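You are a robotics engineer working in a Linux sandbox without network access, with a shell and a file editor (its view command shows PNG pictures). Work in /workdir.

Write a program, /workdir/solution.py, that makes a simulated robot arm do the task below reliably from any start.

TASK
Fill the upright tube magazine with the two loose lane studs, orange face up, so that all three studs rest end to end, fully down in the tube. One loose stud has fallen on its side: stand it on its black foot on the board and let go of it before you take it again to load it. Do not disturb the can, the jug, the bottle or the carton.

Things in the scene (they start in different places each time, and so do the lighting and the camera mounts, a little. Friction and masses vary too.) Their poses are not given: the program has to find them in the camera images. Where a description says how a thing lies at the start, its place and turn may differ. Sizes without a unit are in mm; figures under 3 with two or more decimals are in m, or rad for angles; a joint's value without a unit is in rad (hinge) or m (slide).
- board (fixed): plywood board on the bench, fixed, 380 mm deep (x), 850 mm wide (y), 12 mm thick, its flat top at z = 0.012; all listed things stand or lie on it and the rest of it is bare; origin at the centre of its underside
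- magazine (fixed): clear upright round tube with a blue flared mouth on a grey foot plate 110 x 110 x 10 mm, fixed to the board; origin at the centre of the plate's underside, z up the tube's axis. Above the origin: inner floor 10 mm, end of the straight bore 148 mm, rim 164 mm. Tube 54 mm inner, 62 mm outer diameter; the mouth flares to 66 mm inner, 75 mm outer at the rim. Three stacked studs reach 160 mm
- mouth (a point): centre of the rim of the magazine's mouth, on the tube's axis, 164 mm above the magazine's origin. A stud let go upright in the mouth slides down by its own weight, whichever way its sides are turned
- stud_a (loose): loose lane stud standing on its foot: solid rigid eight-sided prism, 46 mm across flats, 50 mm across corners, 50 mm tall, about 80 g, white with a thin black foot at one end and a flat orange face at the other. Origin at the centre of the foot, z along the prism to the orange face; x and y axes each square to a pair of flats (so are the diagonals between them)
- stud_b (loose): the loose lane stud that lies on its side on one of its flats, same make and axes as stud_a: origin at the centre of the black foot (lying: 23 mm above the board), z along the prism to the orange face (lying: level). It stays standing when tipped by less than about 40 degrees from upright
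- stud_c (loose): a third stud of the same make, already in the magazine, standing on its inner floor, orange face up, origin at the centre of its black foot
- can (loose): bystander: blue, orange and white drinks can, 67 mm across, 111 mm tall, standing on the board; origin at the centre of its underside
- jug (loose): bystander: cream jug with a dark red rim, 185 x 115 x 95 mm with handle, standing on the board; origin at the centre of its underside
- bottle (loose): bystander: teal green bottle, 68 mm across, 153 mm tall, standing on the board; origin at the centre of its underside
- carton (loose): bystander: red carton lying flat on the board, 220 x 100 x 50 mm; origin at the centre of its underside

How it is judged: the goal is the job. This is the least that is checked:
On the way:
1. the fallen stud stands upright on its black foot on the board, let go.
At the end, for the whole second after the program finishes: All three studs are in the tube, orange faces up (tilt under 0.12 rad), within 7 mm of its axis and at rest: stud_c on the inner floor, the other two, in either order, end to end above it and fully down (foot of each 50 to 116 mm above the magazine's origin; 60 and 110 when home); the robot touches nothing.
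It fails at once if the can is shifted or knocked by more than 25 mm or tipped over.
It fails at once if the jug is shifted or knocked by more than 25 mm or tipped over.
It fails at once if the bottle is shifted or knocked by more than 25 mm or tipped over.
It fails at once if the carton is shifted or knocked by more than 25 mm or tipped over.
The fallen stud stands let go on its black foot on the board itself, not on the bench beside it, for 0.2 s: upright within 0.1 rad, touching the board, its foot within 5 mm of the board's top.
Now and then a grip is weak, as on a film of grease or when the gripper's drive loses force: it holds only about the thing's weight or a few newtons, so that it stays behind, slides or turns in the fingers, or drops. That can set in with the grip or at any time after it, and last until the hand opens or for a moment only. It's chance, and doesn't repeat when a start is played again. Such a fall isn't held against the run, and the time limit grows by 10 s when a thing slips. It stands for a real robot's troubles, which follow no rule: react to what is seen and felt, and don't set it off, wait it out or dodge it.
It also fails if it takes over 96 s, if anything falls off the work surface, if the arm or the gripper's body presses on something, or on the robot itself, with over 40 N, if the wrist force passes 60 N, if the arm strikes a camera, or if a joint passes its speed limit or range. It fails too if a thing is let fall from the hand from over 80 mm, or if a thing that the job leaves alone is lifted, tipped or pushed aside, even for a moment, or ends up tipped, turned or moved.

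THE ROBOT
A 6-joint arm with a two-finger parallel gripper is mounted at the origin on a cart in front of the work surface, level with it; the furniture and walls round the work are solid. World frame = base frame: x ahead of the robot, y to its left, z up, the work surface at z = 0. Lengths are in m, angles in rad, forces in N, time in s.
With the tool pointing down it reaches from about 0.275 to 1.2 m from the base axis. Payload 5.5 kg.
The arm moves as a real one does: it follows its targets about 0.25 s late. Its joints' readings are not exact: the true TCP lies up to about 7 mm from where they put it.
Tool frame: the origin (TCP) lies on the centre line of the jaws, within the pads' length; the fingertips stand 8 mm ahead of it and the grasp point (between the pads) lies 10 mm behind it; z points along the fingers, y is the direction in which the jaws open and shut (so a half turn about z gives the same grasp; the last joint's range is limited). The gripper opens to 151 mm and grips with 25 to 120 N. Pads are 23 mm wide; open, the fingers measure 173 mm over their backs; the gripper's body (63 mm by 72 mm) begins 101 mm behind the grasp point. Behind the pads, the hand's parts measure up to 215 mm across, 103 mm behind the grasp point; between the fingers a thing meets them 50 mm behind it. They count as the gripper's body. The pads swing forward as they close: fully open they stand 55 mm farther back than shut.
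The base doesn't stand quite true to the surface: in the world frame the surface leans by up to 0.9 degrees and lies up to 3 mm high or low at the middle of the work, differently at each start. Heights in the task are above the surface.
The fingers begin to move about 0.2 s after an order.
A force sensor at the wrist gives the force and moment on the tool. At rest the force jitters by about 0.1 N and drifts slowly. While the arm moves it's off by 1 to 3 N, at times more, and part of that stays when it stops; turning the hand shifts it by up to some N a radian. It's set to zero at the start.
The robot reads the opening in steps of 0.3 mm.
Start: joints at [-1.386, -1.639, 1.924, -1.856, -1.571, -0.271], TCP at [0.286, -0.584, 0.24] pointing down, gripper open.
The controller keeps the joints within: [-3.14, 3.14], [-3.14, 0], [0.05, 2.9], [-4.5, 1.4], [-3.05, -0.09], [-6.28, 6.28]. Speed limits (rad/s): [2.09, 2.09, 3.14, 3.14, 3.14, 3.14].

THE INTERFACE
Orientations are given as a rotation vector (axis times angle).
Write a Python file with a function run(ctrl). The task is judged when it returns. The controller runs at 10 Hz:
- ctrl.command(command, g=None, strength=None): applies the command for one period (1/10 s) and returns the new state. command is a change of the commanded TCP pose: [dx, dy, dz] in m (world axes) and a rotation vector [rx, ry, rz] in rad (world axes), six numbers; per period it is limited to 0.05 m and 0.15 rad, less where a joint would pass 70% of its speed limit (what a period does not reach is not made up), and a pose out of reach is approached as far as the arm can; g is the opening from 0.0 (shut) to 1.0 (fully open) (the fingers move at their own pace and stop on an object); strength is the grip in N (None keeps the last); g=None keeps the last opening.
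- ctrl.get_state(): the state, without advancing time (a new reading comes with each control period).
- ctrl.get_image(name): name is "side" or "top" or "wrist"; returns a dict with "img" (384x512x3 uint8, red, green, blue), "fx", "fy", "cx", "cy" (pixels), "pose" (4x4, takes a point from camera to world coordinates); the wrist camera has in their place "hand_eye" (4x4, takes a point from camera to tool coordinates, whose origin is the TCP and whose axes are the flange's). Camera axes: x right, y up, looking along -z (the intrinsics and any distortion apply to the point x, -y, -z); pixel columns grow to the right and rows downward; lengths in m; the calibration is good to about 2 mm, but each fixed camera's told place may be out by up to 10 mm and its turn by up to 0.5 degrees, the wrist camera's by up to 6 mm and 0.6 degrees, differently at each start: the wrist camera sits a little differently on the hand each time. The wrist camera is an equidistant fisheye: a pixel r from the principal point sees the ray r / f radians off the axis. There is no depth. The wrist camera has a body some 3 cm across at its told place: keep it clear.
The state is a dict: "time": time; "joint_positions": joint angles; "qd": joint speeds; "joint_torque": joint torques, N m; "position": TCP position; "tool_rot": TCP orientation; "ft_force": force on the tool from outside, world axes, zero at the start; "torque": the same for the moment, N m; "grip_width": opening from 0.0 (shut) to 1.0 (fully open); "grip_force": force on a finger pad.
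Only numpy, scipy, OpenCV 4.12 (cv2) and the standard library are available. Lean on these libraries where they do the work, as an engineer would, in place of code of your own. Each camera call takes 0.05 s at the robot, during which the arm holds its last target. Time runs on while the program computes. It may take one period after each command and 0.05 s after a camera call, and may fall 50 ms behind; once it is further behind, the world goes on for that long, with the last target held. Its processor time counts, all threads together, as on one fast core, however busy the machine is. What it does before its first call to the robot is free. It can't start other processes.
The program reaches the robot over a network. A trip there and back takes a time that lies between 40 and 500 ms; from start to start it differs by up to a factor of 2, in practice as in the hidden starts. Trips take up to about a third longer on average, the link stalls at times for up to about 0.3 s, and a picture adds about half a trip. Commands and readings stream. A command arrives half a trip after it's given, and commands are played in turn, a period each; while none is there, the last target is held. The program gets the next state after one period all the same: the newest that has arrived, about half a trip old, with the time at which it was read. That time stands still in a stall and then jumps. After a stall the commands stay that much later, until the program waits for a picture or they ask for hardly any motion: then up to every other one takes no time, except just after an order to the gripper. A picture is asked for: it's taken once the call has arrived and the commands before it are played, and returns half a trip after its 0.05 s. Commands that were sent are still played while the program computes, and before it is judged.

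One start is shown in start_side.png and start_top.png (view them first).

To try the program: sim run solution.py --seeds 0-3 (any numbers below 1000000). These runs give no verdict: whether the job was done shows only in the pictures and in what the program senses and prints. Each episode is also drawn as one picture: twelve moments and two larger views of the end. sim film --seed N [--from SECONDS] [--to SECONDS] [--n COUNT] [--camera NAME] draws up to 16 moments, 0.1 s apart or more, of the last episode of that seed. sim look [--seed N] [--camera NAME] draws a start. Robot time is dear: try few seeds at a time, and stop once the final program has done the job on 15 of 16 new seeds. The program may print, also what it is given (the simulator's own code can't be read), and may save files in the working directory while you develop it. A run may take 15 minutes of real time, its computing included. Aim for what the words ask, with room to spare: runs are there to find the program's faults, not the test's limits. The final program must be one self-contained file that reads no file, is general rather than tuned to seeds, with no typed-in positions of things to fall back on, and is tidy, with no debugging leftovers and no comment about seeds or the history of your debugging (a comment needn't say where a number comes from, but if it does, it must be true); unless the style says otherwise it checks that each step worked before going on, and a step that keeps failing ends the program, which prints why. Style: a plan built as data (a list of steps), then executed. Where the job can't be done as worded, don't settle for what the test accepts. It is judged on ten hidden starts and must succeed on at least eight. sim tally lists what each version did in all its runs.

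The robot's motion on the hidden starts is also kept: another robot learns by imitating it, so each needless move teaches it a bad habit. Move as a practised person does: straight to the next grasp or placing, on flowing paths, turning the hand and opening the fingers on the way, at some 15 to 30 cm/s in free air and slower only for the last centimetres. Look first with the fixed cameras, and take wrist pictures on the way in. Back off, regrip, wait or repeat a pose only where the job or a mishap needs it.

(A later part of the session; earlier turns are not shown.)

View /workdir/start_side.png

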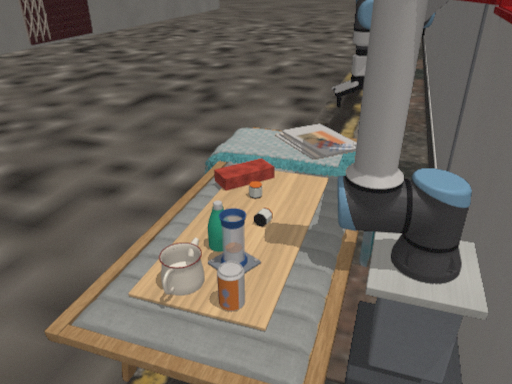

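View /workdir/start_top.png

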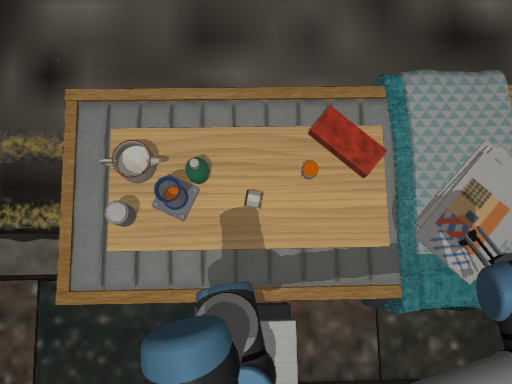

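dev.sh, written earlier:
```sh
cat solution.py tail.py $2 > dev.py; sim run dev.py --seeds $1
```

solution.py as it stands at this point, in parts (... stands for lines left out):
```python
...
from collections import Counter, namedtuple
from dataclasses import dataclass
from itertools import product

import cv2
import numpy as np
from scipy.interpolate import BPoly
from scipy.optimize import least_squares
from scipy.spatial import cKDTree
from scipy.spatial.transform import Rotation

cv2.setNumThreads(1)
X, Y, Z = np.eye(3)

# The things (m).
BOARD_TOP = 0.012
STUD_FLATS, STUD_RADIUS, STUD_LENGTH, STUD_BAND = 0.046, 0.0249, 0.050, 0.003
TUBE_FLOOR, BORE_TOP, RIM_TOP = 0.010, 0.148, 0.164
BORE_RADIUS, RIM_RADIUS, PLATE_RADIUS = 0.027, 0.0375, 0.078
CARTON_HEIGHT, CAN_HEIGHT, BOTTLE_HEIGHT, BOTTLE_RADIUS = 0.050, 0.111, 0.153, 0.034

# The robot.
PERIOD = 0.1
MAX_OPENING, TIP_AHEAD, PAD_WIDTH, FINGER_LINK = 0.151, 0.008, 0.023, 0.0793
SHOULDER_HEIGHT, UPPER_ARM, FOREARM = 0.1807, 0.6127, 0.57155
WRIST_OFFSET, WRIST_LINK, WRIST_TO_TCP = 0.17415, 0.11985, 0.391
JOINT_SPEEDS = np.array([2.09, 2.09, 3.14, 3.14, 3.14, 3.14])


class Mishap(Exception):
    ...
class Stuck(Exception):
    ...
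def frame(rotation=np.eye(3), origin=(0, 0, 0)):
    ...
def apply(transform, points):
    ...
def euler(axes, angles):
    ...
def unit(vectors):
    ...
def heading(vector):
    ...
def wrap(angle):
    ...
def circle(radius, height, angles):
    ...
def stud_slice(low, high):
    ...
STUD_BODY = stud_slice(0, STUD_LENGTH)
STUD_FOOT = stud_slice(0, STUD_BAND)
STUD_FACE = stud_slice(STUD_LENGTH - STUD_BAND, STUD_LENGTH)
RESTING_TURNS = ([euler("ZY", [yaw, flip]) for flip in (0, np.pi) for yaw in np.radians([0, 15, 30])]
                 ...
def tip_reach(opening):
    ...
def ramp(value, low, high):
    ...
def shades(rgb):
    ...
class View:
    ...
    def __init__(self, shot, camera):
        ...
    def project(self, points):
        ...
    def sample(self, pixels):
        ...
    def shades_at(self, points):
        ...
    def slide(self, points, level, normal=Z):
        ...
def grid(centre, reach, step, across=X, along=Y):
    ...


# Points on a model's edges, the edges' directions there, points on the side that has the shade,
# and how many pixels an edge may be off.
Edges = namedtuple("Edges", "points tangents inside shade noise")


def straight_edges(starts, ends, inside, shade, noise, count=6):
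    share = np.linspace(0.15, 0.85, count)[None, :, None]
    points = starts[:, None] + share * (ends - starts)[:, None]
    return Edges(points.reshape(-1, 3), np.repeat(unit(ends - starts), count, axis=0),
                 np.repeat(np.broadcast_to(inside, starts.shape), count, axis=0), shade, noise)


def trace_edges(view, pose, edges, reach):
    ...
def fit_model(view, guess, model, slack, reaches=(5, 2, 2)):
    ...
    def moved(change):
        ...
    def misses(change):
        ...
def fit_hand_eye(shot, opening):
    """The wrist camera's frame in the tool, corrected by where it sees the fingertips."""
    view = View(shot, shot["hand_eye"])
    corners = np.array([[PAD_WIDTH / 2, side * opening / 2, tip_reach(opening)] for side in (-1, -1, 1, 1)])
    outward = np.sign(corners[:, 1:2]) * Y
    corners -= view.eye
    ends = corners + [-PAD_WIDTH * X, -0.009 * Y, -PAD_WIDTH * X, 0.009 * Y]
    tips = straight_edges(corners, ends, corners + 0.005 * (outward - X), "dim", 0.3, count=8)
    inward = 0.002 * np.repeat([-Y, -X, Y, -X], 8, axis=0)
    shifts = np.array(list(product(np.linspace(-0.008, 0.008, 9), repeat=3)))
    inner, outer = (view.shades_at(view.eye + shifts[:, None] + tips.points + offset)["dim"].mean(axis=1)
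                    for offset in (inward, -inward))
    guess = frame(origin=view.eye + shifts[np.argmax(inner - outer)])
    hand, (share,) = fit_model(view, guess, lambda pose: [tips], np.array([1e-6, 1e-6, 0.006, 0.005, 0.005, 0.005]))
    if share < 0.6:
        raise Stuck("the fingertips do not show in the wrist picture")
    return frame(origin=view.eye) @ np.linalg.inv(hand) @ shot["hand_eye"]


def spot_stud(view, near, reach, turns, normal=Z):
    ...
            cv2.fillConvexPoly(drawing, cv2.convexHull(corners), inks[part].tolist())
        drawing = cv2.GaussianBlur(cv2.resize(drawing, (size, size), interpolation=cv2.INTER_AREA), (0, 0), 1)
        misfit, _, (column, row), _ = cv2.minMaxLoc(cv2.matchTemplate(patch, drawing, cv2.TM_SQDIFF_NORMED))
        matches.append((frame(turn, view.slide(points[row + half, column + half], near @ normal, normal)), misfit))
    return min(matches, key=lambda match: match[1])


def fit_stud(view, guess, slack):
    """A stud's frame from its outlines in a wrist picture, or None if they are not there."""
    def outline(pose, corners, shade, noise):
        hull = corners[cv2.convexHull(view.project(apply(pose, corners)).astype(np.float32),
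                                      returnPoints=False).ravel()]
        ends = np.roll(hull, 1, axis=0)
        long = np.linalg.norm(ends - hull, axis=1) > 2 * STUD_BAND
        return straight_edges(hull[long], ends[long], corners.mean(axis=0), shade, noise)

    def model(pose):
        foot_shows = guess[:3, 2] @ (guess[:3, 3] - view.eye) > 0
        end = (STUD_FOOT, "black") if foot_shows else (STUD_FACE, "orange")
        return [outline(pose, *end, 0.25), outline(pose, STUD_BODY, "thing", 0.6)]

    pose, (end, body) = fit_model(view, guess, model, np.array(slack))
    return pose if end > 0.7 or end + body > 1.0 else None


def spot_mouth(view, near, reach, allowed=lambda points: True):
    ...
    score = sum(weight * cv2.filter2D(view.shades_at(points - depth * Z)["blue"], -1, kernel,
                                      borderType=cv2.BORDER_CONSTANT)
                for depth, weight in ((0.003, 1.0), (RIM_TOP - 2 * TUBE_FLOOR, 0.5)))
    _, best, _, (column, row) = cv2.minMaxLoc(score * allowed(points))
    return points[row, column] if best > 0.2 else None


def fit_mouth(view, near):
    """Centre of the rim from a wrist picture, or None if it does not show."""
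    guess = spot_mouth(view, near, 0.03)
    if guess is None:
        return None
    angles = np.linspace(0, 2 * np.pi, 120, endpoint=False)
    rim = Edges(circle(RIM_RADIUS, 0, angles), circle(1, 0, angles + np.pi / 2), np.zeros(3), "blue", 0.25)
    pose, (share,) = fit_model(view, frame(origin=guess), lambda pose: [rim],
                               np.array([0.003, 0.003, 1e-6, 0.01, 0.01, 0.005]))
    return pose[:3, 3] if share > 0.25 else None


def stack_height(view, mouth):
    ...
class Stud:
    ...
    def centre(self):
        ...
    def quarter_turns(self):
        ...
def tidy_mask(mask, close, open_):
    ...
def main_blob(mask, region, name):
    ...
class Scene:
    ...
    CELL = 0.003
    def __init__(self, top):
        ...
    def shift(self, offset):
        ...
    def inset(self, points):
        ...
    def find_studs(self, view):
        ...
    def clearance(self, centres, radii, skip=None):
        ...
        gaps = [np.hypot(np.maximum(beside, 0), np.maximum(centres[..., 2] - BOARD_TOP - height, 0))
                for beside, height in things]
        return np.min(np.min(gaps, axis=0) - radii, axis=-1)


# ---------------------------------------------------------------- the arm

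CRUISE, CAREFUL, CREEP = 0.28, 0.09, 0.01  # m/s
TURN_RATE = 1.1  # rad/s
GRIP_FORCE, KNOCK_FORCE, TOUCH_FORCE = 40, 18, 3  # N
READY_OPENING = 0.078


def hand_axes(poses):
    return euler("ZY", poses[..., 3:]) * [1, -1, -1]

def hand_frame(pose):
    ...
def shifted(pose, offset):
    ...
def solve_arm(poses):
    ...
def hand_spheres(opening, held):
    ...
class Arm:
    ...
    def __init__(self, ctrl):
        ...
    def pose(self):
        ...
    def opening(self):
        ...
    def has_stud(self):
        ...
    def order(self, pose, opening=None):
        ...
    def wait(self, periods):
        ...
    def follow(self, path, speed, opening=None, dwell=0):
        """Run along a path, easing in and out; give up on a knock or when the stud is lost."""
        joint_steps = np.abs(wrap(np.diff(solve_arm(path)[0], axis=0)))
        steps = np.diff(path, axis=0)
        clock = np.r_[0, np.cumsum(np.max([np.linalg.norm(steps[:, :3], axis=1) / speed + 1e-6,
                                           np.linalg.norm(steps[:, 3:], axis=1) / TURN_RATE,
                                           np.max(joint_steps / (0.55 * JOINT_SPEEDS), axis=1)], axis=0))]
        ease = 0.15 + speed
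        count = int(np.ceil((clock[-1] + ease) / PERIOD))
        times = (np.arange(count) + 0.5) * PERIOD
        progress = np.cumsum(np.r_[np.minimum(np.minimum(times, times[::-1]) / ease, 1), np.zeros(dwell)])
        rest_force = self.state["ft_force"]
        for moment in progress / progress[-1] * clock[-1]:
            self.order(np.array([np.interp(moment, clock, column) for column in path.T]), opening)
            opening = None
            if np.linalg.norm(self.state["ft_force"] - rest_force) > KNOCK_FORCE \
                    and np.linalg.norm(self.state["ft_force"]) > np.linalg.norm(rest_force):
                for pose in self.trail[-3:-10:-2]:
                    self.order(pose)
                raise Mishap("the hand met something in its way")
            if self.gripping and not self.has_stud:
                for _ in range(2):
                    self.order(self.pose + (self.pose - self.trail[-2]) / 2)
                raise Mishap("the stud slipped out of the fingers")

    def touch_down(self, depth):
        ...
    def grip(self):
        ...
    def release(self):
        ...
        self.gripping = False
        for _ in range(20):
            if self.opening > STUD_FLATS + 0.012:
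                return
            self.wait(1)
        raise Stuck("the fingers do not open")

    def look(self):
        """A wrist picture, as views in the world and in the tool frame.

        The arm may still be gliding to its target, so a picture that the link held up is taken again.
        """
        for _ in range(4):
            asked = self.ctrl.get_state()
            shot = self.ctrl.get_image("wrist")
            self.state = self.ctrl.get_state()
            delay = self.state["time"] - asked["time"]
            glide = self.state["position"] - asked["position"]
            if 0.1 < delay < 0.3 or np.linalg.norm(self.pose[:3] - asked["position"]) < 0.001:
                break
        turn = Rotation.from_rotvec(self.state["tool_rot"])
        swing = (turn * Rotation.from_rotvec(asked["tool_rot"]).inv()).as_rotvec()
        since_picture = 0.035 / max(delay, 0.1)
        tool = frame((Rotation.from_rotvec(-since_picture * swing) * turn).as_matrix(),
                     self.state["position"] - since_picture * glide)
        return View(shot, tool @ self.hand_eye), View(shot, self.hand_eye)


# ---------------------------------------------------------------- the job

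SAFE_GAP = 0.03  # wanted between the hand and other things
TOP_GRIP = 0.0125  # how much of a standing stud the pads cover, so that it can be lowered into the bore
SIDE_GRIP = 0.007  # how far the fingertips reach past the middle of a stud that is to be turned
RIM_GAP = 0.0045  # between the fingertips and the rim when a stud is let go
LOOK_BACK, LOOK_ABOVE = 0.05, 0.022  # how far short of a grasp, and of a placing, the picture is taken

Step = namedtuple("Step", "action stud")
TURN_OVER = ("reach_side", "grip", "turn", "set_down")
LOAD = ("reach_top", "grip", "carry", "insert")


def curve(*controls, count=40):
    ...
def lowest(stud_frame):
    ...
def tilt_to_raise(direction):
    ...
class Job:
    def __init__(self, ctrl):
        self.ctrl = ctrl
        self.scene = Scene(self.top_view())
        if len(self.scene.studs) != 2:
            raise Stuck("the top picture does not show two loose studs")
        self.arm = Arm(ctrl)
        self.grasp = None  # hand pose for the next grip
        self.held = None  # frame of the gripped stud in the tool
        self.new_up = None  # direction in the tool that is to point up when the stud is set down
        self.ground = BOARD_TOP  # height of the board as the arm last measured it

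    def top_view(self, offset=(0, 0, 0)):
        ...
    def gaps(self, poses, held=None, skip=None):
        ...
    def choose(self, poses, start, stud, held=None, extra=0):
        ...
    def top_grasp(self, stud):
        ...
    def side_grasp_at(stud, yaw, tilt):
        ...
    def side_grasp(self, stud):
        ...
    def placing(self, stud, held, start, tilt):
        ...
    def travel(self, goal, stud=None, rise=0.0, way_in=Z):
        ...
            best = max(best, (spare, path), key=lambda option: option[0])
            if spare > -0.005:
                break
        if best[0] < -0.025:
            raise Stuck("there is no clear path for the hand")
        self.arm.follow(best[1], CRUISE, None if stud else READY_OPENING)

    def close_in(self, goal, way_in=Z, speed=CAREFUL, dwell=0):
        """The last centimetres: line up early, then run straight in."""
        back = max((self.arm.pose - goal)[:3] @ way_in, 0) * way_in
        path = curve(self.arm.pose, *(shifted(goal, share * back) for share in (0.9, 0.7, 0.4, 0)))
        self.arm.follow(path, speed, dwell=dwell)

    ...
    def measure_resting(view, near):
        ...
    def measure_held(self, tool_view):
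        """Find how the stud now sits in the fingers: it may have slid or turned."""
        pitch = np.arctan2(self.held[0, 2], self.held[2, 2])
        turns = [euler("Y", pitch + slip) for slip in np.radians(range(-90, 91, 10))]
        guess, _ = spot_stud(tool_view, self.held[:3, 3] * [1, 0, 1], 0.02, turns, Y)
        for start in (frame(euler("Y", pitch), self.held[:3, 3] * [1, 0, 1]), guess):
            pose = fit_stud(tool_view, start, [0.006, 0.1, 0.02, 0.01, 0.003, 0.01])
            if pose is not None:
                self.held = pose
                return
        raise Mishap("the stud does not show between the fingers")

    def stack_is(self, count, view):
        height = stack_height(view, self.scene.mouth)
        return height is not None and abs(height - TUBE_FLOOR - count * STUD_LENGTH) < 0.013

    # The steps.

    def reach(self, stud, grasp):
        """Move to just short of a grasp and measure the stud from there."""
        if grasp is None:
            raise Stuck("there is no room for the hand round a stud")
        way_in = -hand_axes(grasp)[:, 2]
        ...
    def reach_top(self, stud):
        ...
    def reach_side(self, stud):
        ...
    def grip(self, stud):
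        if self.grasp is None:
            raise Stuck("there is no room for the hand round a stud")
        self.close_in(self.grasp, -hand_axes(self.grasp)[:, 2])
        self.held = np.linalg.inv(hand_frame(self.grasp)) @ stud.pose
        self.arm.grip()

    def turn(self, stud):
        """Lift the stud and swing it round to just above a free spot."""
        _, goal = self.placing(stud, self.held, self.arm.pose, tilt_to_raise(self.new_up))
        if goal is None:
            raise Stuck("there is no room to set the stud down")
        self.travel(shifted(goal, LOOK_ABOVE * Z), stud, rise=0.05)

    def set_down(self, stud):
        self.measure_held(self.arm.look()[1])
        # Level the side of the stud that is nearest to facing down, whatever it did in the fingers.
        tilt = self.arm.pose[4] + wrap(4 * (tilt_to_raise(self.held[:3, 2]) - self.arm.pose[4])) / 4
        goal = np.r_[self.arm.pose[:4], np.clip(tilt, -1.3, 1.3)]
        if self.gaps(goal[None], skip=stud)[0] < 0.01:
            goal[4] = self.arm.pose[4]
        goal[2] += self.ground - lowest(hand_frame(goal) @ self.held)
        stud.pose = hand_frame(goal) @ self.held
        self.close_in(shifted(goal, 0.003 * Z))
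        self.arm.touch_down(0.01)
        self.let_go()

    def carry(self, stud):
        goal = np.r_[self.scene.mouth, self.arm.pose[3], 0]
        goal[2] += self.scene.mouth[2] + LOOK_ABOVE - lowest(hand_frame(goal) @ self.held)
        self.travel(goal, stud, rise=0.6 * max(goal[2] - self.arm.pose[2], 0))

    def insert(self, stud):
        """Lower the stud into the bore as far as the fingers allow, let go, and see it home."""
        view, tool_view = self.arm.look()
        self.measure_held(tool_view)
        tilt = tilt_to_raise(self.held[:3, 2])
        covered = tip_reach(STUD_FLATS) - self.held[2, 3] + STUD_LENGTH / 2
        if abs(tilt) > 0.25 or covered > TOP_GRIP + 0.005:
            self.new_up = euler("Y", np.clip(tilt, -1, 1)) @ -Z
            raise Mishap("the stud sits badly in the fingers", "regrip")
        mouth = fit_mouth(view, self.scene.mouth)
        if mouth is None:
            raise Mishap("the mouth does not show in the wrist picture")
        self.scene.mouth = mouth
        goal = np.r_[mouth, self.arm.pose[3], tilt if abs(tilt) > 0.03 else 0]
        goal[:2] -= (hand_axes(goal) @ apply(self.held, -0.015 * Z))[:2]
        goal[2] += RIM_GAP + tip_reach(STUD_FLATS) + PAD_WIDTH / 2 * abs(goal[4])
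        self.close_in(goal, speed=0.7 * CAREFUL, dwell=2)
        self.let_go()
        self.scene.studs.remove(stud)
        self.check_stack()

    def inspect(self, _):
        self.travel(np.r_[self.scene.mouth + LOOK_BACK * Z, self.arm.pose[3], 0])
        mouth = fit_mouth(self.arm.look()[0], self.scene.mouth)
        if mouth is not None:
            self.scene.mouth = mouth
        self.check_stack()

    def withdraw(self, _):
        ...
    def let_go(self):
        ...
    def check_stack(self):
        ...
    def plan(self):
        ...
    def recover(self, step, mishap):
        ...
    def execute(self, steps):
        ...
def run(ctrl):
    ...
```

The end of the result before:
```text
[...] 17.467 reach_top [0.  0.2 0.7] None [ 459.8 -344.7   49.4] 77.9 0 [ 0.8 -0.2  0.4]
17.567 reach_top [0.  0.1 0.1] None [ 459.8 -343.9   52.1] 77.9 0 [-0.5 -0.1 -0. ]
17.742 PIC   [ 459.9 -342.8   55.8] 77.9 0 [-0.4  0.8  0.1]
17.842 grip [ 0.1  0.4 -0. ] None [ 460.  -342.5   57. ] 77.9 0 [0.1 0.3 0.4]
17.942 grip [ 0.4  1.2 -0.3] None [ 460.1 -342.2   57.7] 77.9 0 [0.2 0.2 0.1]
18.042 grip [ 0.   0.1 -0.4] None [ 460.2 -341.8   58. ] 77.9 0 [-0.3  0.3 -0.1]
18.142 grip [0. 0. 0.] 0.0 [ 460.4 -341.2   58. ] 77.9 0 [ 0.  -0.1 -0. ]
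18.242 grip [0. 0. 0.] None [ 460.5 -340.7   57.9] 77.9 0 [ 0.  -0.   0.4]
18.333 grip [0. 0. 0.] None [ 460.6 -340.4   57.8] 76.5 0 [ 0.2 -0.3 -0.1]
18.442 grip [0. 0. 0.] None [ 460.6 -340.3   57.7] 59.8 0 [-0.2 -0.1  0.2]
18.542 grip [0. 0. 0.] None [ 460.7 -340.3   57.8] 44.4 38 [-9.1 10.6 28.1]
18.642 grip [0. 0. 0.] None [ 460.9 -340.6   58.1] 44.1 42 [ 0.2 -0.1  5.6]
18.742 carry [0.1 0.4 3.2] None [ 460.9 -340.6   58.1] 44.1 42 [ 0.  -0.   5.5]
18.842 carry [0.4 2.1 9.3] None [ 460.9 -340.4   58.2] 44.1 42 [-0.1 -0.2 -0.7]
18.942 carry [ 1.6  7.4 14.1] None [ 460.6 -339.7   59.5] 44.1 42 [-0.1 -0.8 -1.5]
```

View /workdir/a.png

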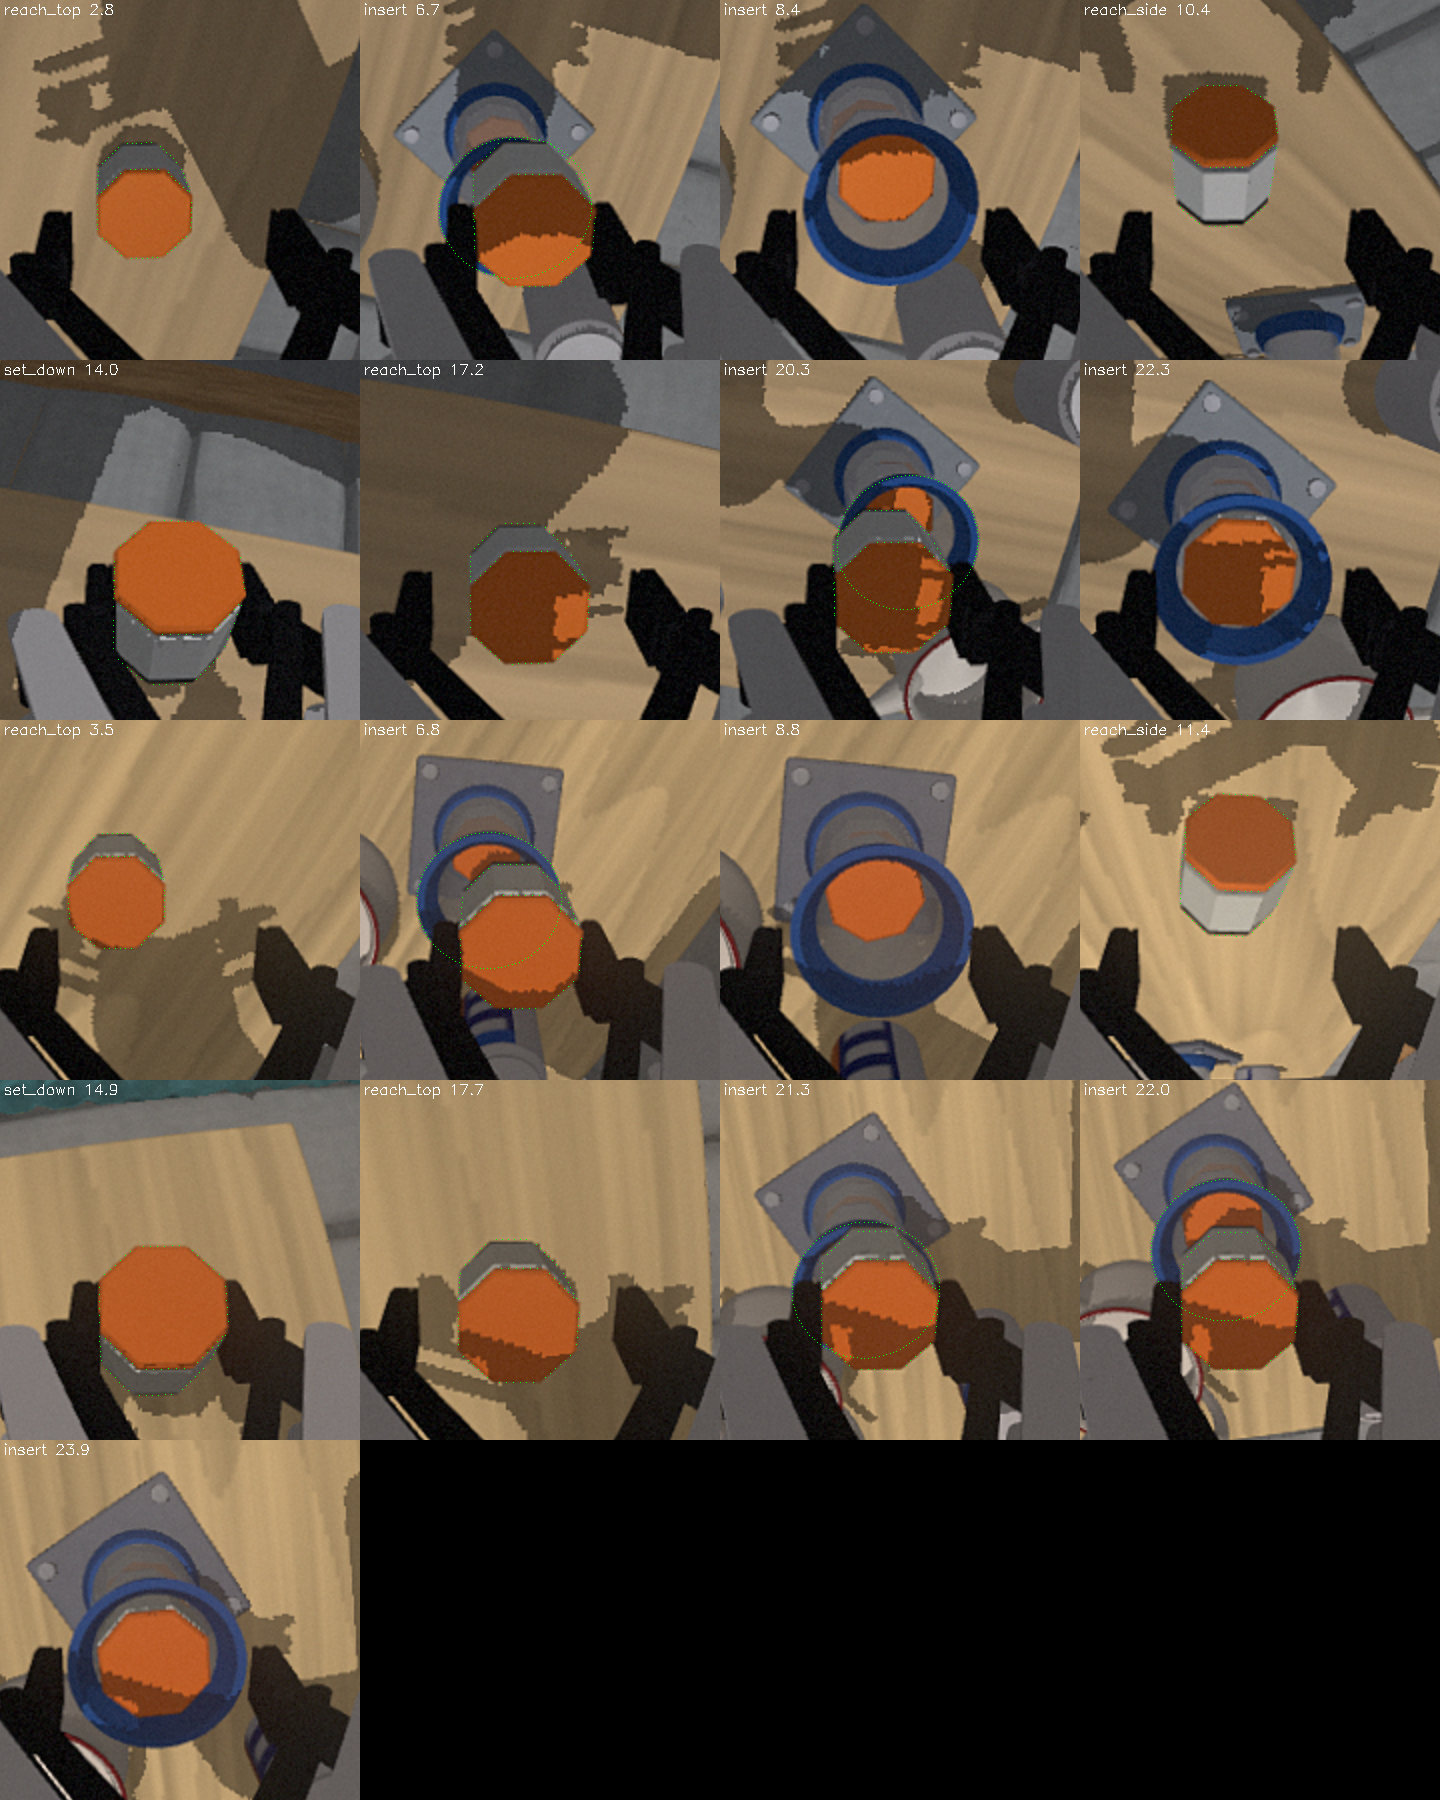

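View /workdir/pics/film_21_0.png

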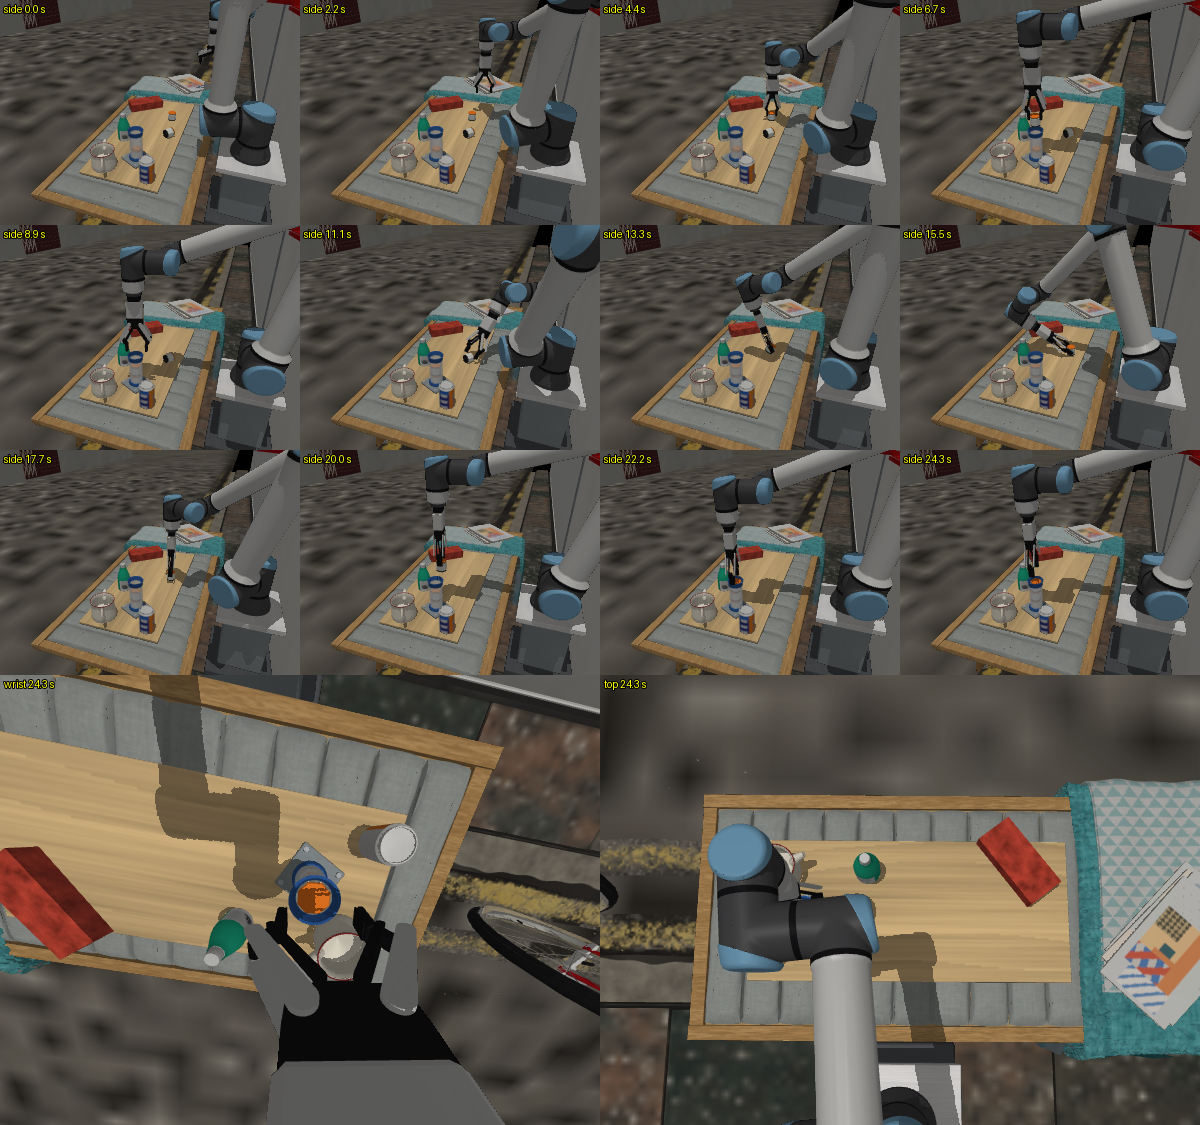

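```bash
cd /workdir; cat > t7.py <<'E'
from solution import *
import pickle,sys
np.set_printoptions(precision=1,suppress=True,linewidth=200)
def tool(s): return frame(Rotation.from_rotvec(s['tool_rot']).as_matrix(),s['position'])
A=np.linspace(0,2*np.pi,120,endpoint=False)
rim=Edges(circle(RIM_RADIUS,0,A),circle(1,0,A+np.pi/2),np.zeros(3),'blue',.25)
bore=Edges(circle(BORE_RADIUS,-.016,A),circle(1,0,A+np.pi/2),circle(.035,-.016,A),'blue',.25)
T=[]
def draw(v,pose,parts,img):
    c=v.project(pose[:3,3]).round().astype(int)-[48,44];I=cv2.resize(img[c[1]:c[1]+96,c[0]:c[0]+96,::-1],None,fx=6,fy=6,interpolation=0)
    for e in parts:
        f,p,n=trace_edges(v,pose,e,2);q=v.project(apply(pose,e.points))
        for a,b in zip(q[f],p[f]): cv2.line(I,tuple(((a-c)*6+3).astype(int).tolist()),tuple(((a+8*(b-a)-c)*6+3).astype(int).tolist()),(0,255,0))
    T.append(I)
import solution
fm=solution.fit_model
for f in sys.argv[1:]:
    log,pics,F=pickle.load(open(f'd/r{f}.pkl','rb'));H=fit_hand_eye(pics[1][2],.1509)
    for i,p in enumerate(pics):
        if p[0]!='insert': continue
        fs=[x for x in F if x[0]==i]
        if fs: m=fs[-1][3]
        v=View(p[2],tool(p[4])@H);o=[]
        for parts in([rim],[bore],[rim,bore]):
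            r=fit_model(v,frame(origin=spot_mouth(v,m[:3,3],.03)),lambda _:parts,np.array([.003,.003,1e-6,.01,.01,.02]));o+=[r[0][:3,3]*1e3,np.array(r[1])]
        print(f,i,bool(fs),*o)
        if not fs: draw(v,r[0],[rim,bore],p[2]['img'])
        else:
            v=View(p[2],H)
            def sp(view,g,model,*a):
                r=fm(view,g,model,*a);draw(view,r[0],model(r[0]),p[2]['img']);r2=fm(view,g,lambda x:model(x)[:1],*a)[0];print('     held',r[0][:3,3]*1e3,r[0][0,2]*57,r2[:3,3]*1e3,r2[0,2]*57);return r
            solution.fit_model=sp;fit_stud(v,frame(euler('Y',np.pi),[0,0,.017]),[0.006, 0.1, 0.02, 0.01, 0.003, 0.01]);solution.fit_model=fm
cv2.imwrite('a.png',np.vstack([np.hstack(T[i:i+3]) for i in range(0,len(T)//3*3,3)]))
E
python3 t7.py 40153 60727; sim film --seed 1 --from 7.4 --to 8.6 --n 12 --camera wrist
```

View /workdir/a.png

```text
40153 3 True [525.2 234.1 191.5] [0.3] [530.3 218.1 240.2] [0.2] [525.3 235.5 187.9] [0.3 0.2]
     held [ 4.1  0.1 16.7] 0.05668864339454009 [ 3.   0.3 18. ] 1.265573795405536
40153 4 False [523.1 229.9 181.7] [0.9] [524.1 228.6 186. ] [1.] [523.6 229.3 183.1] [0.9 1. ]
40153 8 True [527.  236.7 179.8] [0.4] [525.4 235.6 186.1] [0.5] [526.7 236.5 180.6] [0.4 0.5]
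     held [-1.4  0.3 20.2] 2.271487413765919 [-3.1  0.7 22.1] 4.376914969127512
40153 9 False [525.  228.7 181.9] [0.9] [523.8 228.1 186. ] [1.] [524.5 228.4 183.1] [0.9 1. ]
60727 3 True [569.4 166.9 171.6] [0.5] [573.3 157.2 206.6] [0.4] [569.7 166.7 171. ] [0.5 0.3]
     held [ 2.1  0.5 15.8] 2.075326662672457 [ 1.3  0.5 16.7] 3.098554143587114
60727 4 False [568.1 160.9 176.8] [1.] [569.5 159.  182.5] [0.7] [568.2 160.8 177.2] [1.  0.6]
60727 8 True [569.3 167.7 184.6] [0.2] [572.  173.7 161.7] [0.1] [574.8 185.9 127. ] [0.2 0.1]
     held [-2.9  0.6 22.8] 3.5091825235695313 [-3.6  0.6 23.5] 4.315864877670739
60727 9 True [569.  161.6 176.5] [0.6] [569.4 142.7 247. ] [0.5] [569.1 161.4 176.4] [0.6 0.1]
     held [-3.6  0.7 23.6] 4.638432439449799 [-3.8  0.7 23.8] 4.882386303480527
60727 10 False [569.  161.4 176.5] [1.] [567.4 153.2 199.8] [0.5] [569.  161.2 177. ] [1.  0.3]
picture: /workdir/pics/part_0_1.png
```

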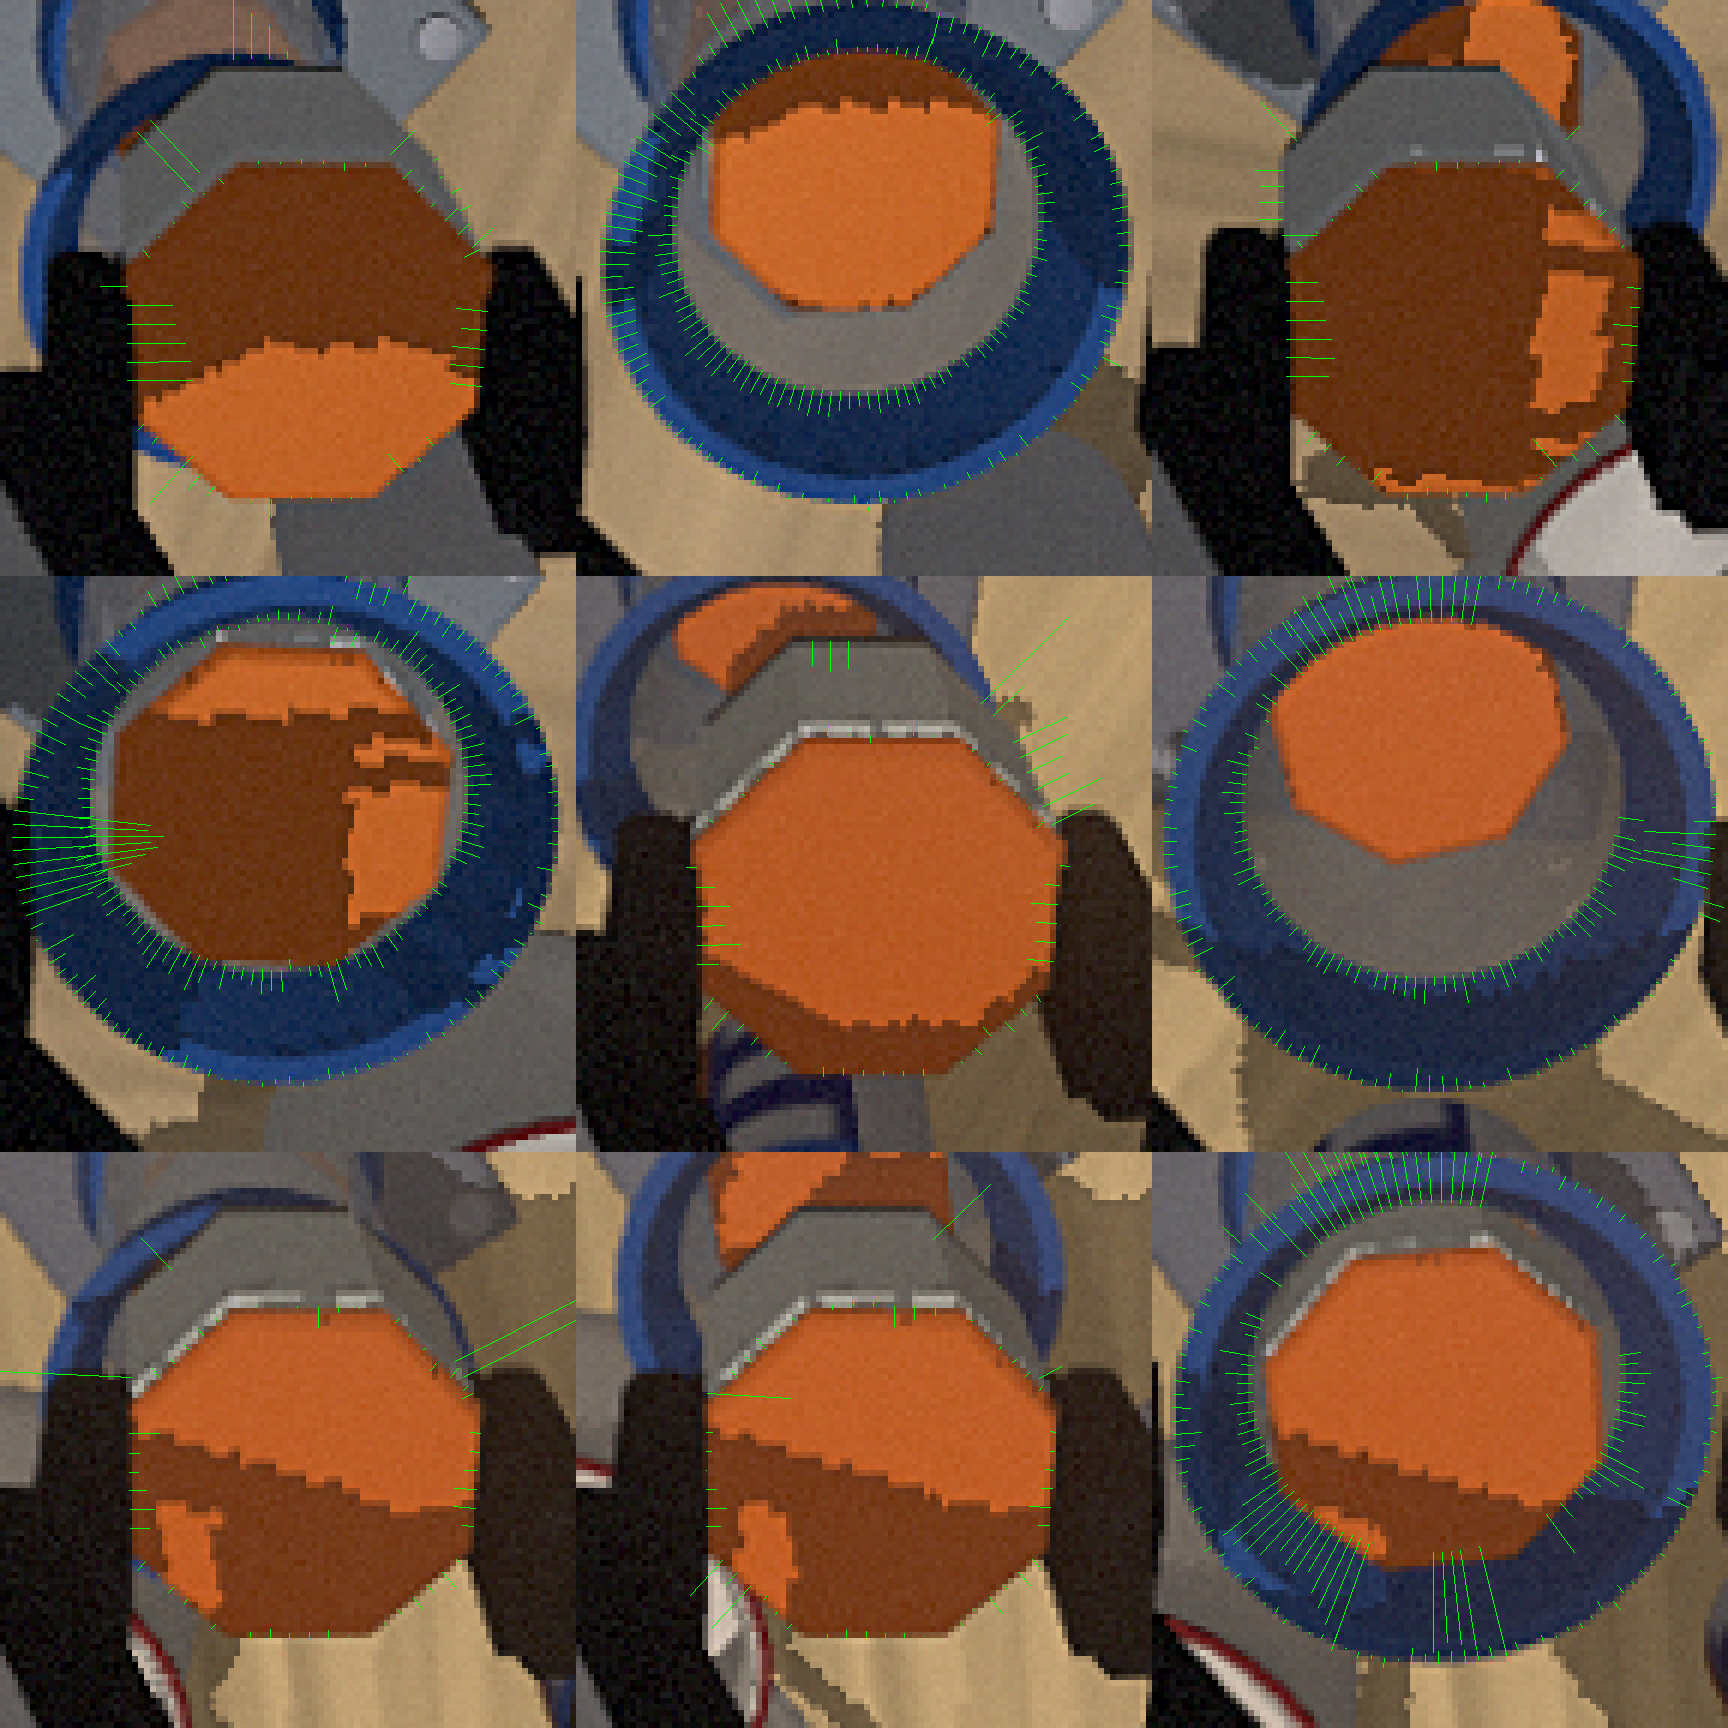

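```bash
cd /workdir; cat > ed.py <<'E'
s=open('solution.py').read()
def rep(a,b):
    global s
    assert s.count(a)==1,(s.count(a),a)
    s=s.replace(a,b); open('solution.py','w').write(s)
def between(a,b,c):
    i=s.index(a); j=s.index(b,i); rep(s[i:j],c)
E
python3 - <<'E'
from ed import *
rep('''def fit_stud(view, guess, slack):
    """A stud's frame from its outlines in a wrist picture, or None if they are not there."""''','''def fit_stud(view, guess, slack, gripped=False):
    """A stud's frame from its outlines in a wrist picture, or None if they are not there.

    The pads overlap the two flats they grip, so those edges are left out.
    """''')
between('        long = np.linalg','    def model(pose)','''        use = np.linalg.norm(ends - hull, axis=1) > 2 * STUD_BAND
        if gripped:
            use &= np.abs(hull + ends)[:, 1] < 0.95 * STUD_FLATS
        return straight_edges(hull[use], ends[use], corners.mean(axis=0), shade, noise)

''')
rep('noise, count=6)','noise, count=8)')
rep(', "dim", 0.3, count=8)',', "dim", 0.3)')
rep('def fit_mouth(view, near):','def fit_mouth(view, near, height_slack=0.004):')
rep('0.01, 0.01, 0.005]))\n    return pose[:3, 3] if share > 0.25','0.01, 0.01, height_slack]))\n    return pose[:3, 3] if share > 0.35')
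rep('CRUISE, CAREFUL, CREEP = 0.28, 0.09, 0.01','CRUISE, APPROACH, CAREFUL, CREEP = 0.28, 0.15, 0.06, 0.01')
rep('= 40, 18, 3  # N','= 28, 15, 2.5  # N')
rep('PERIOD = 0.1\n','PERIOD, EXPOSURE, SETTLING_TIME = 0.1, 0.05, 0.15\n')
rep('''        """Run along a path, easing in and out; give up on a knock or when the stud is lost."""''','''        """Run along a path, easing in and out; give up on a knock or when the stud is lost.

        speed is one value, or one for each leg of the path.
        """''')
rep('ease = 0.15 + speed','ease = 0.1 + np.mean(speed)')
between('    def look(self):','\n\n# ------','''    def arrive(self, within):
        """Let the lagging arm come this near to its target, 0.3 m counting for a radian."""
        for _ in range(15):
            turn = Rotation.from_matrix(hand_axes(self.pose)) * Rotation.from_rotvec(self.state["tool_rot"]).inv()
            if max(np.linalg.norm(self.pose[:3] - self.state["position"]), 0.3 * turn.magnitude()) < within:
                return
            self.wait(1)

    def look(self, within=0.01):
        """A wrist picture taken as the arm glides in to its target: views in the world and in the tool frame."""
        self.arrive(within)
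        for _ in range(2):  # a stalled link leaves the moment of the picture unknown: take another
            before = self.ctrl.get_state()
            shot = self.ctrl.get_image("wrist")
            self.state = after = self.ctrl.get_state()
            delay = after["time"] - before["time"]
            if EXPOSURE < delay < 0.3:
                break
        # Of the three half trips between the two readings, two come before the picture.
        share = np.expm1(-2 / 3 * max(delay - EXPOSURE, 0) / SETTLING_TIME) \\
            / np.expm1(-max(delay, EXPOSURE) / SETTLING_TIME)
        turn = Slerp([0, 1], Rotation.from_rotvec([before["tool_rot"], after["tool_rot"]]))(share)
        tool = frame(turn.as_matrix(), before["position"] + share * (after["position"] - before["position"]))
        return View(shot, tool @ self.hand_eye), View(shot, self.hand_eye)
''')
rep('import Rotation','import Rotation, Slerp')
rep('LOOK_BACK, LOOK_ABOVE = 0.05, 0.022  # how far short of a grasp, and of a placing, the picture is taken','LOOK_BACK, OVER_BOARD, OVER_RIM = 0.05, 0.02, 0.038  # pictures are taken this far short of a grasp or a placing')
rep('shifted(goal, LOOK_ABOVE * Z)','shifted(goal, OVER_BOARD * Z)')
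rep('+ LOOK_ABOVE -','+ OVER_RIM -')
rep('speed=CAREFUL, dwell=0):','end_speed=CAREFUL, dwell=0):')
rep('self.arm.follow(path, speed, dwell=dwell)','self.arm.follow(path, np.linspace(APPROACH, end_speed, len(path) - 1), dwell=dwell)')
rep('speed=0.7 * CAREFUL, dwell=2','end_speed=CAREFUL / 2, dwell=1')
rep('-hand_axes(self.grasp)[:, 2])\n','-hand_axes(self.grasp)[:, 2], dwell=1)\n')
between('        turns = [euler("Y", pitch + slip)','    def stack_is','''        guess = frame(euler("Y", pitch), self.held[:3, 3] * [1, 0, 1])
        slack = np.array([0.006, 0.1, 0.02, 0.01, 0.003, 0.006])
        pose = fit_stud(tool_view, guess, slack, gripped=True)
        if pose is None:
            turns = [euler("Y", pitch + slip) for slip in np.radians(range(-90, 91, 10))]
            pose = fit_stud(tool_view, spot_stud(tool_view, guess[:3, 3], 0.025, turns, Y)[0], slack, gripped=True)
        elif pose[:3, 2] @ guess[:3, 2] > np.cos(0.08):  # too small a turn for the picture to tell
            pose = fit_stud(tool_view, guess, slack * [1, 0.04, 1, 1, 1, 1], gripped=True)
        if pose is None:
            raise Mishap("the stud does not show between the fingers")
        self.held = pose

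''')
rep('''    def stack_is(self, count, view):
''','''    def stack_is(self, count, view):
        """Whether a picture from just above the open mouth shows this many studs in the tube."""
        mouth = fit_mouth(view, self.scene.mouth)
        if mouth is not None:
            self.scene.mouth, self.rim_slack = mouth, 0.001
''')
rep('fit_mouth(view, self.scene.mouth)\n        if mouth is None','fit_mouth(view, self.scene.mouth, self.rim_slack)\n        if mouth is None')
rep('''        mouth = fit_mouth(self.arm.look()[0], self.scene.mouth)
        if mouth is not None:
            self.scene.mouth = mouth
''','')
rep('last measured it\n','last measured it\n        self.rim_slack = 0.004  # how far the mapped height of the rim may be off\n')
rep('STUD_LENGTH) < 0.013','STUD_LENGTH) < 0.015')
rep('view, tool_view = self.arm.look()','view, tool_view = self.arm.look(within=0.005)')
rep('shifted(goal, 0.003 * Z))\n        self.arm.touch_down(0.01)','shifted(goal, 0.003 * Z), end_speed=CAREFUL / 2, dwell=1)\n        self.arm.touch_down(0.01)')
E
cat > touch.py <<'E'
_lg=Job.let_go
def lg(self):
    if TAP.tag=='insert':
        a=self.arm; a.wait(5); z=a.pose[2]; f=a.state['ft_force'][2]
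        for i in range(30):
            a.order(shifted(a.pose,-.0004*Z))
            if a.state['ft_force'][2]-f>3: break
        print('   rim touched at tip z',(a.state['position'][2]-tip_reach(.046))*1e3,'gap',(z-a.state['position'][2])*1e3,a.state['ft_force'])
        a.order(shifted(a.pose,.003*Z)); a.wait(2)
    _lg(self)
Job.let_go=lg
E
bash dev.sh 1-3 touch.py; sim tally | tail -2
```

```text
seed 1: ran (30.09 s, 0.44 s of it while the program computed)
  peaks (forces smoothed over 0.04 s; joint_speed as a share of its limit): {'wrist_N': 25.48, 'joint_speed': 0.32}
  printed:
      3.8 reach_top [503.8   6.4 102.1 -60.    0. ] F[-1.1  2.9 -1.5] stud [512.   -6.5  39.1] ground 14.0 [[1.0, 0.97]]
      5.3 grip      [512.   -6.5  56.2 -58.5   0. ] F[-5.8  3.2 31.8] w 44.7 f 30 []
      6.8 carry     [566.5 159.5 260.3 -58.5   0. ] F[-2.5  1.9  9.9]  []
       rim touched at tip z 180.23764461967835 gap -0.022575635029442598 [-3.9  0.5 10.2]
       stack 117
     10.5 insert    [568.7 160.8 186.2 -58.5   0. ] F[-6.4  0.4 14.8] held [-1.5  0.4 26.1] tilt -1.7 mouth [567.9 161.2 176.7] [[1.0, 0.35], [1.0, 0.21], [0.6], [0.97]]
     13.5 reach_side[ 496.1 -379.4   72.8  -96.    45. ] F[0.1 2.9 0.7] stud [ 500.  -346.6   38.3] ground 14.8 [[1.0, 0.84]]
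     15.1 grip      [ 500.2 -344.9   36.6  -98.5   45. ] F[-3.1  0.5  8.3] w 45.3 f 29 []
     16.9 turn      [ 460.2 -344.9   58.5  -98.5  -45. ] F[-1.5 -0.9  5.7]  []
     19.3 set_down  [ 460.2 -344.9   37.2  -98.5  -44.2] F[-2.9  4.1 23.9] held [-0.   0.2 -2.1] tilt -44.3 creep 8 [[1.0, 0.98], [1.0, 0.98]]
     20.9 reach_top [ 460.2 -343.4   62.1  -99.2    0. ] F[0.3 1.8 0.5] stud [ 460.5 -341.9   39.1] ground 14.0 [[1.0, 0.93]]
     21.9 grip      [ 460.5 -341.9   56.2  -99.3    0. ] F[-3.7  4.6 11.8] w 45.0 f 30 []
     24.4 carry     [567.9 161.2 256.9 -99.3   0. ] F[-0.4  0.1  3.7]  []
       rim touched at tip z 180.33720474486927 gap -0.32409694091703467 [-5.4 -0.6 11.3]
       stack 162
     28.1 insert    [569.4 161.3 186.4 -99.3   0. ] F[-5.4 -0.6 11.3] held [-0.9  0.3 21.1] tilt -1.3 mouth [569.  161.6 176.6] [[1.0, 0.54], [1.0, 0.48], [0.57], [0.99]]
    Done: three studs are seen fully down in the magazine.
    d/r60727.pkl
seed 2: ran (28.62 s, 0.52 s of it while the program computed)
  peaks (forces smoothed over 0.04 s; joint_speed as a share of its limit): {'wrist_N': 40.02, 'joint_speed': 0.38}
  printed:
      3.4 reach_top [ 554.1 -146.6  102.1  -75.     0. ] F[-0.6 -1.6 -2.2] stud [ 547.8 -149.2   35.7] ground 10.5 [[1.0, 0.97]]
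      5.1 grip      [ 547.8 -149.2   52.8  -70.9    0. ] F[-2.   1.1  8.8] w 45.0 f 30 []
      6.9 carry     [593.3 102.7 257.  -70.9   0. ] F[-2.3  1.4  9.2]  []
       rim touched at tip z 181.04550995740047 gap -1.3152657413464108 [-15.6   0.4  28.2]
       stack 120
     10.7 insert    [593.  103.  186.1 -70.9   0. ] F[-19.2   0.6  34.6] held [ 0.2  0.3 18. ] tilt 0.4 mouth [593.5 102.9 178. ] [[1.0, 0.56], [1.0, 0.54], [0.61], [0.84]]
     12.6 reach_side[564.1 -88.4  69.4 -60.   45. ] F[-0.4  3.1  2.3] stud [545.1 -58.6  35.5] ground 12.1 [[1.0, 0.81]]
     14.2 grip      [544.3 -57.1  33.8 -61.1  45. ] F[-0.4 -1.4  5.8] w 45.3 f 28 []
     16.1 turn      [544.3 -57.1  55.7 -61.1 -45. ] F[-0.2 -1.4  6.1]  []
     18.5 set_down  [544.3 -57.1  33.7 -61.1 -44.4] F[-5.2  1.6 21.8] held [ 0.1  0.1 -2.9] tilt -44.6 creep 8 [[1.0, 0.83], [0.98, 0.83]]
     20.2 reach_top [543.3 -55.6  59.3 -61.3   0. ] F[-0.5  1.4 -1. ] stud [541.3 -54.4  36.6] ground 11.5 [[1.0, 1.0]]
     21.2 grip      [541.3 -54.4  53.7 -60.5   0. ] F[-9.9  0.1 31.1] w 45.0 f 30 []
     22.8 carry     [593.5 102.9 258.2 -60.5   0. ] F[-0.9  0.1  5.6]  []
       rim touched at tip z 181.37415497427494 gap -0.7870419074147705 [-9.2  0.1 17.2]
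       stack 159
     26.6 insert    [592.9 102.7 187.  -60.5   0. ] F[-13.1   0.3  23.8] held [ 0.1  0.3 17.8] tilt 0.2 mouth [593.  102.8 177.5] [[1.0, 0.5], [1.0, 0.5], [0.59], [0.84]]
    Done: three studs are seen fully down in the magazine.
    d/r44293.pkl
seed 3: ran (27.87 s, 0.41 s of it while the program computed)
  peaks (forces smoothed over 0.04 s; joint_speed as a share of its limit): {'wrist_N': 48.19, 'joint_speed': 0.46}
  printed:
      3.1 reach_top [ 400.5 -168.4  102.1  -75.     0. ] F[ 0.8 -1.3 -2.8] stud [ 402.7 -158.9   30.8] ground 5.2 [[1.0, 0.76]]
      4.7 grip      [ 402.7 -158.9   47.8  -84.     0. ] F[-2.9  2.4 10. ] w 45.0 f 29 []
      6.7 carry     [526.1 174.5 252.4 -84.    0. ] F[-3.4  2.9 11.2]  []
       rim touched at tip z 178.48689669199177 gap -1.5776296156985448 [-21.7  -2.1  35.9]
       stack 118
     10.3 insert    [525.  175.3 183.3 -84.    0. ] F[-24.2  -2.3  40.4] held [ 1.4  0.1 16.2] tilt 0.1 mouth [525.  174.8 174.7] [[1.0, 0.23], [0.98, 0.25], [0.57], [0.85]]
     12.4 reach_side[503.2 -55.   64.4 -48.   45. ] F[-1.3  3.3 -0. ] stud [480.3 -31.   33.8] ground 10.1 [[0.98, 0.71]]
     13.9 grip      [479.1 -29.7  32.1 -46.7  45. ] F[-0.1 -1.   6.8] w 45.3 f 28 []
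     15.8 turn      [479.1 -29.7  54.  -66.7 -45. ] F[-0.1 -1.2  7.3]  []
     18.2 set_down  [479.1 -29.7  33.2 -66.7 -43.3] F[-6.3  2.6 18.9] held [-0.3  0.5 -0.3] tilt -42.9 creep 8 [[1.0, 0.98], [1.0, 0.83]]
     19.7 reach_top [478.4 -29.4  57.3 -66.4   0. ] F[-1.2  1.1 -1.6] stud [476.3 -27.4  33.1] ground 7.6 [[1.0, 0.79]]
     20.7 grip      [476.3 -27.4  50.2 -66.4   0. ] F[-2.1  0.4  7.2] w 45.0 f 29 []
     22.3 carry     [525.  174.8 255.3 -66.4   0. ] F[-2.3  0.6  7.5]  []
       rim touched at tip z 178.93956070466785 gap -1.4559482583217376 [-13.2  -1.5  27.8]
       stack 159
     25.9 insert    [524.8 175.  183.9 -66.4   0. ] F[-16.3  -1.9  33. ] held [ 1.2  0.1 16.6] tilt 0.7 mouth [524.5 174.7 174.4] [[1.0, 0.5], [1.0, 0.5], [0.57], [0.85]]
    Done: three studs are seen fully down in the magazine.
    d/r15857.pkl
seed 1 drawn, picture: /workdir/pics/film_24_1.png
seed 2 drawn, picture: /workdir/pics/film_24_2.png
seed 3 drawn, picture: /workdir/pics/film_24_3.png
3 run
version 5, dev.py: 3 runs, on seeds 1-3; peak wrist force 48 N, highest fall 52 mm, largest shift of a thing to be left alone 0 mm
The program as it stands hasn't run.
```

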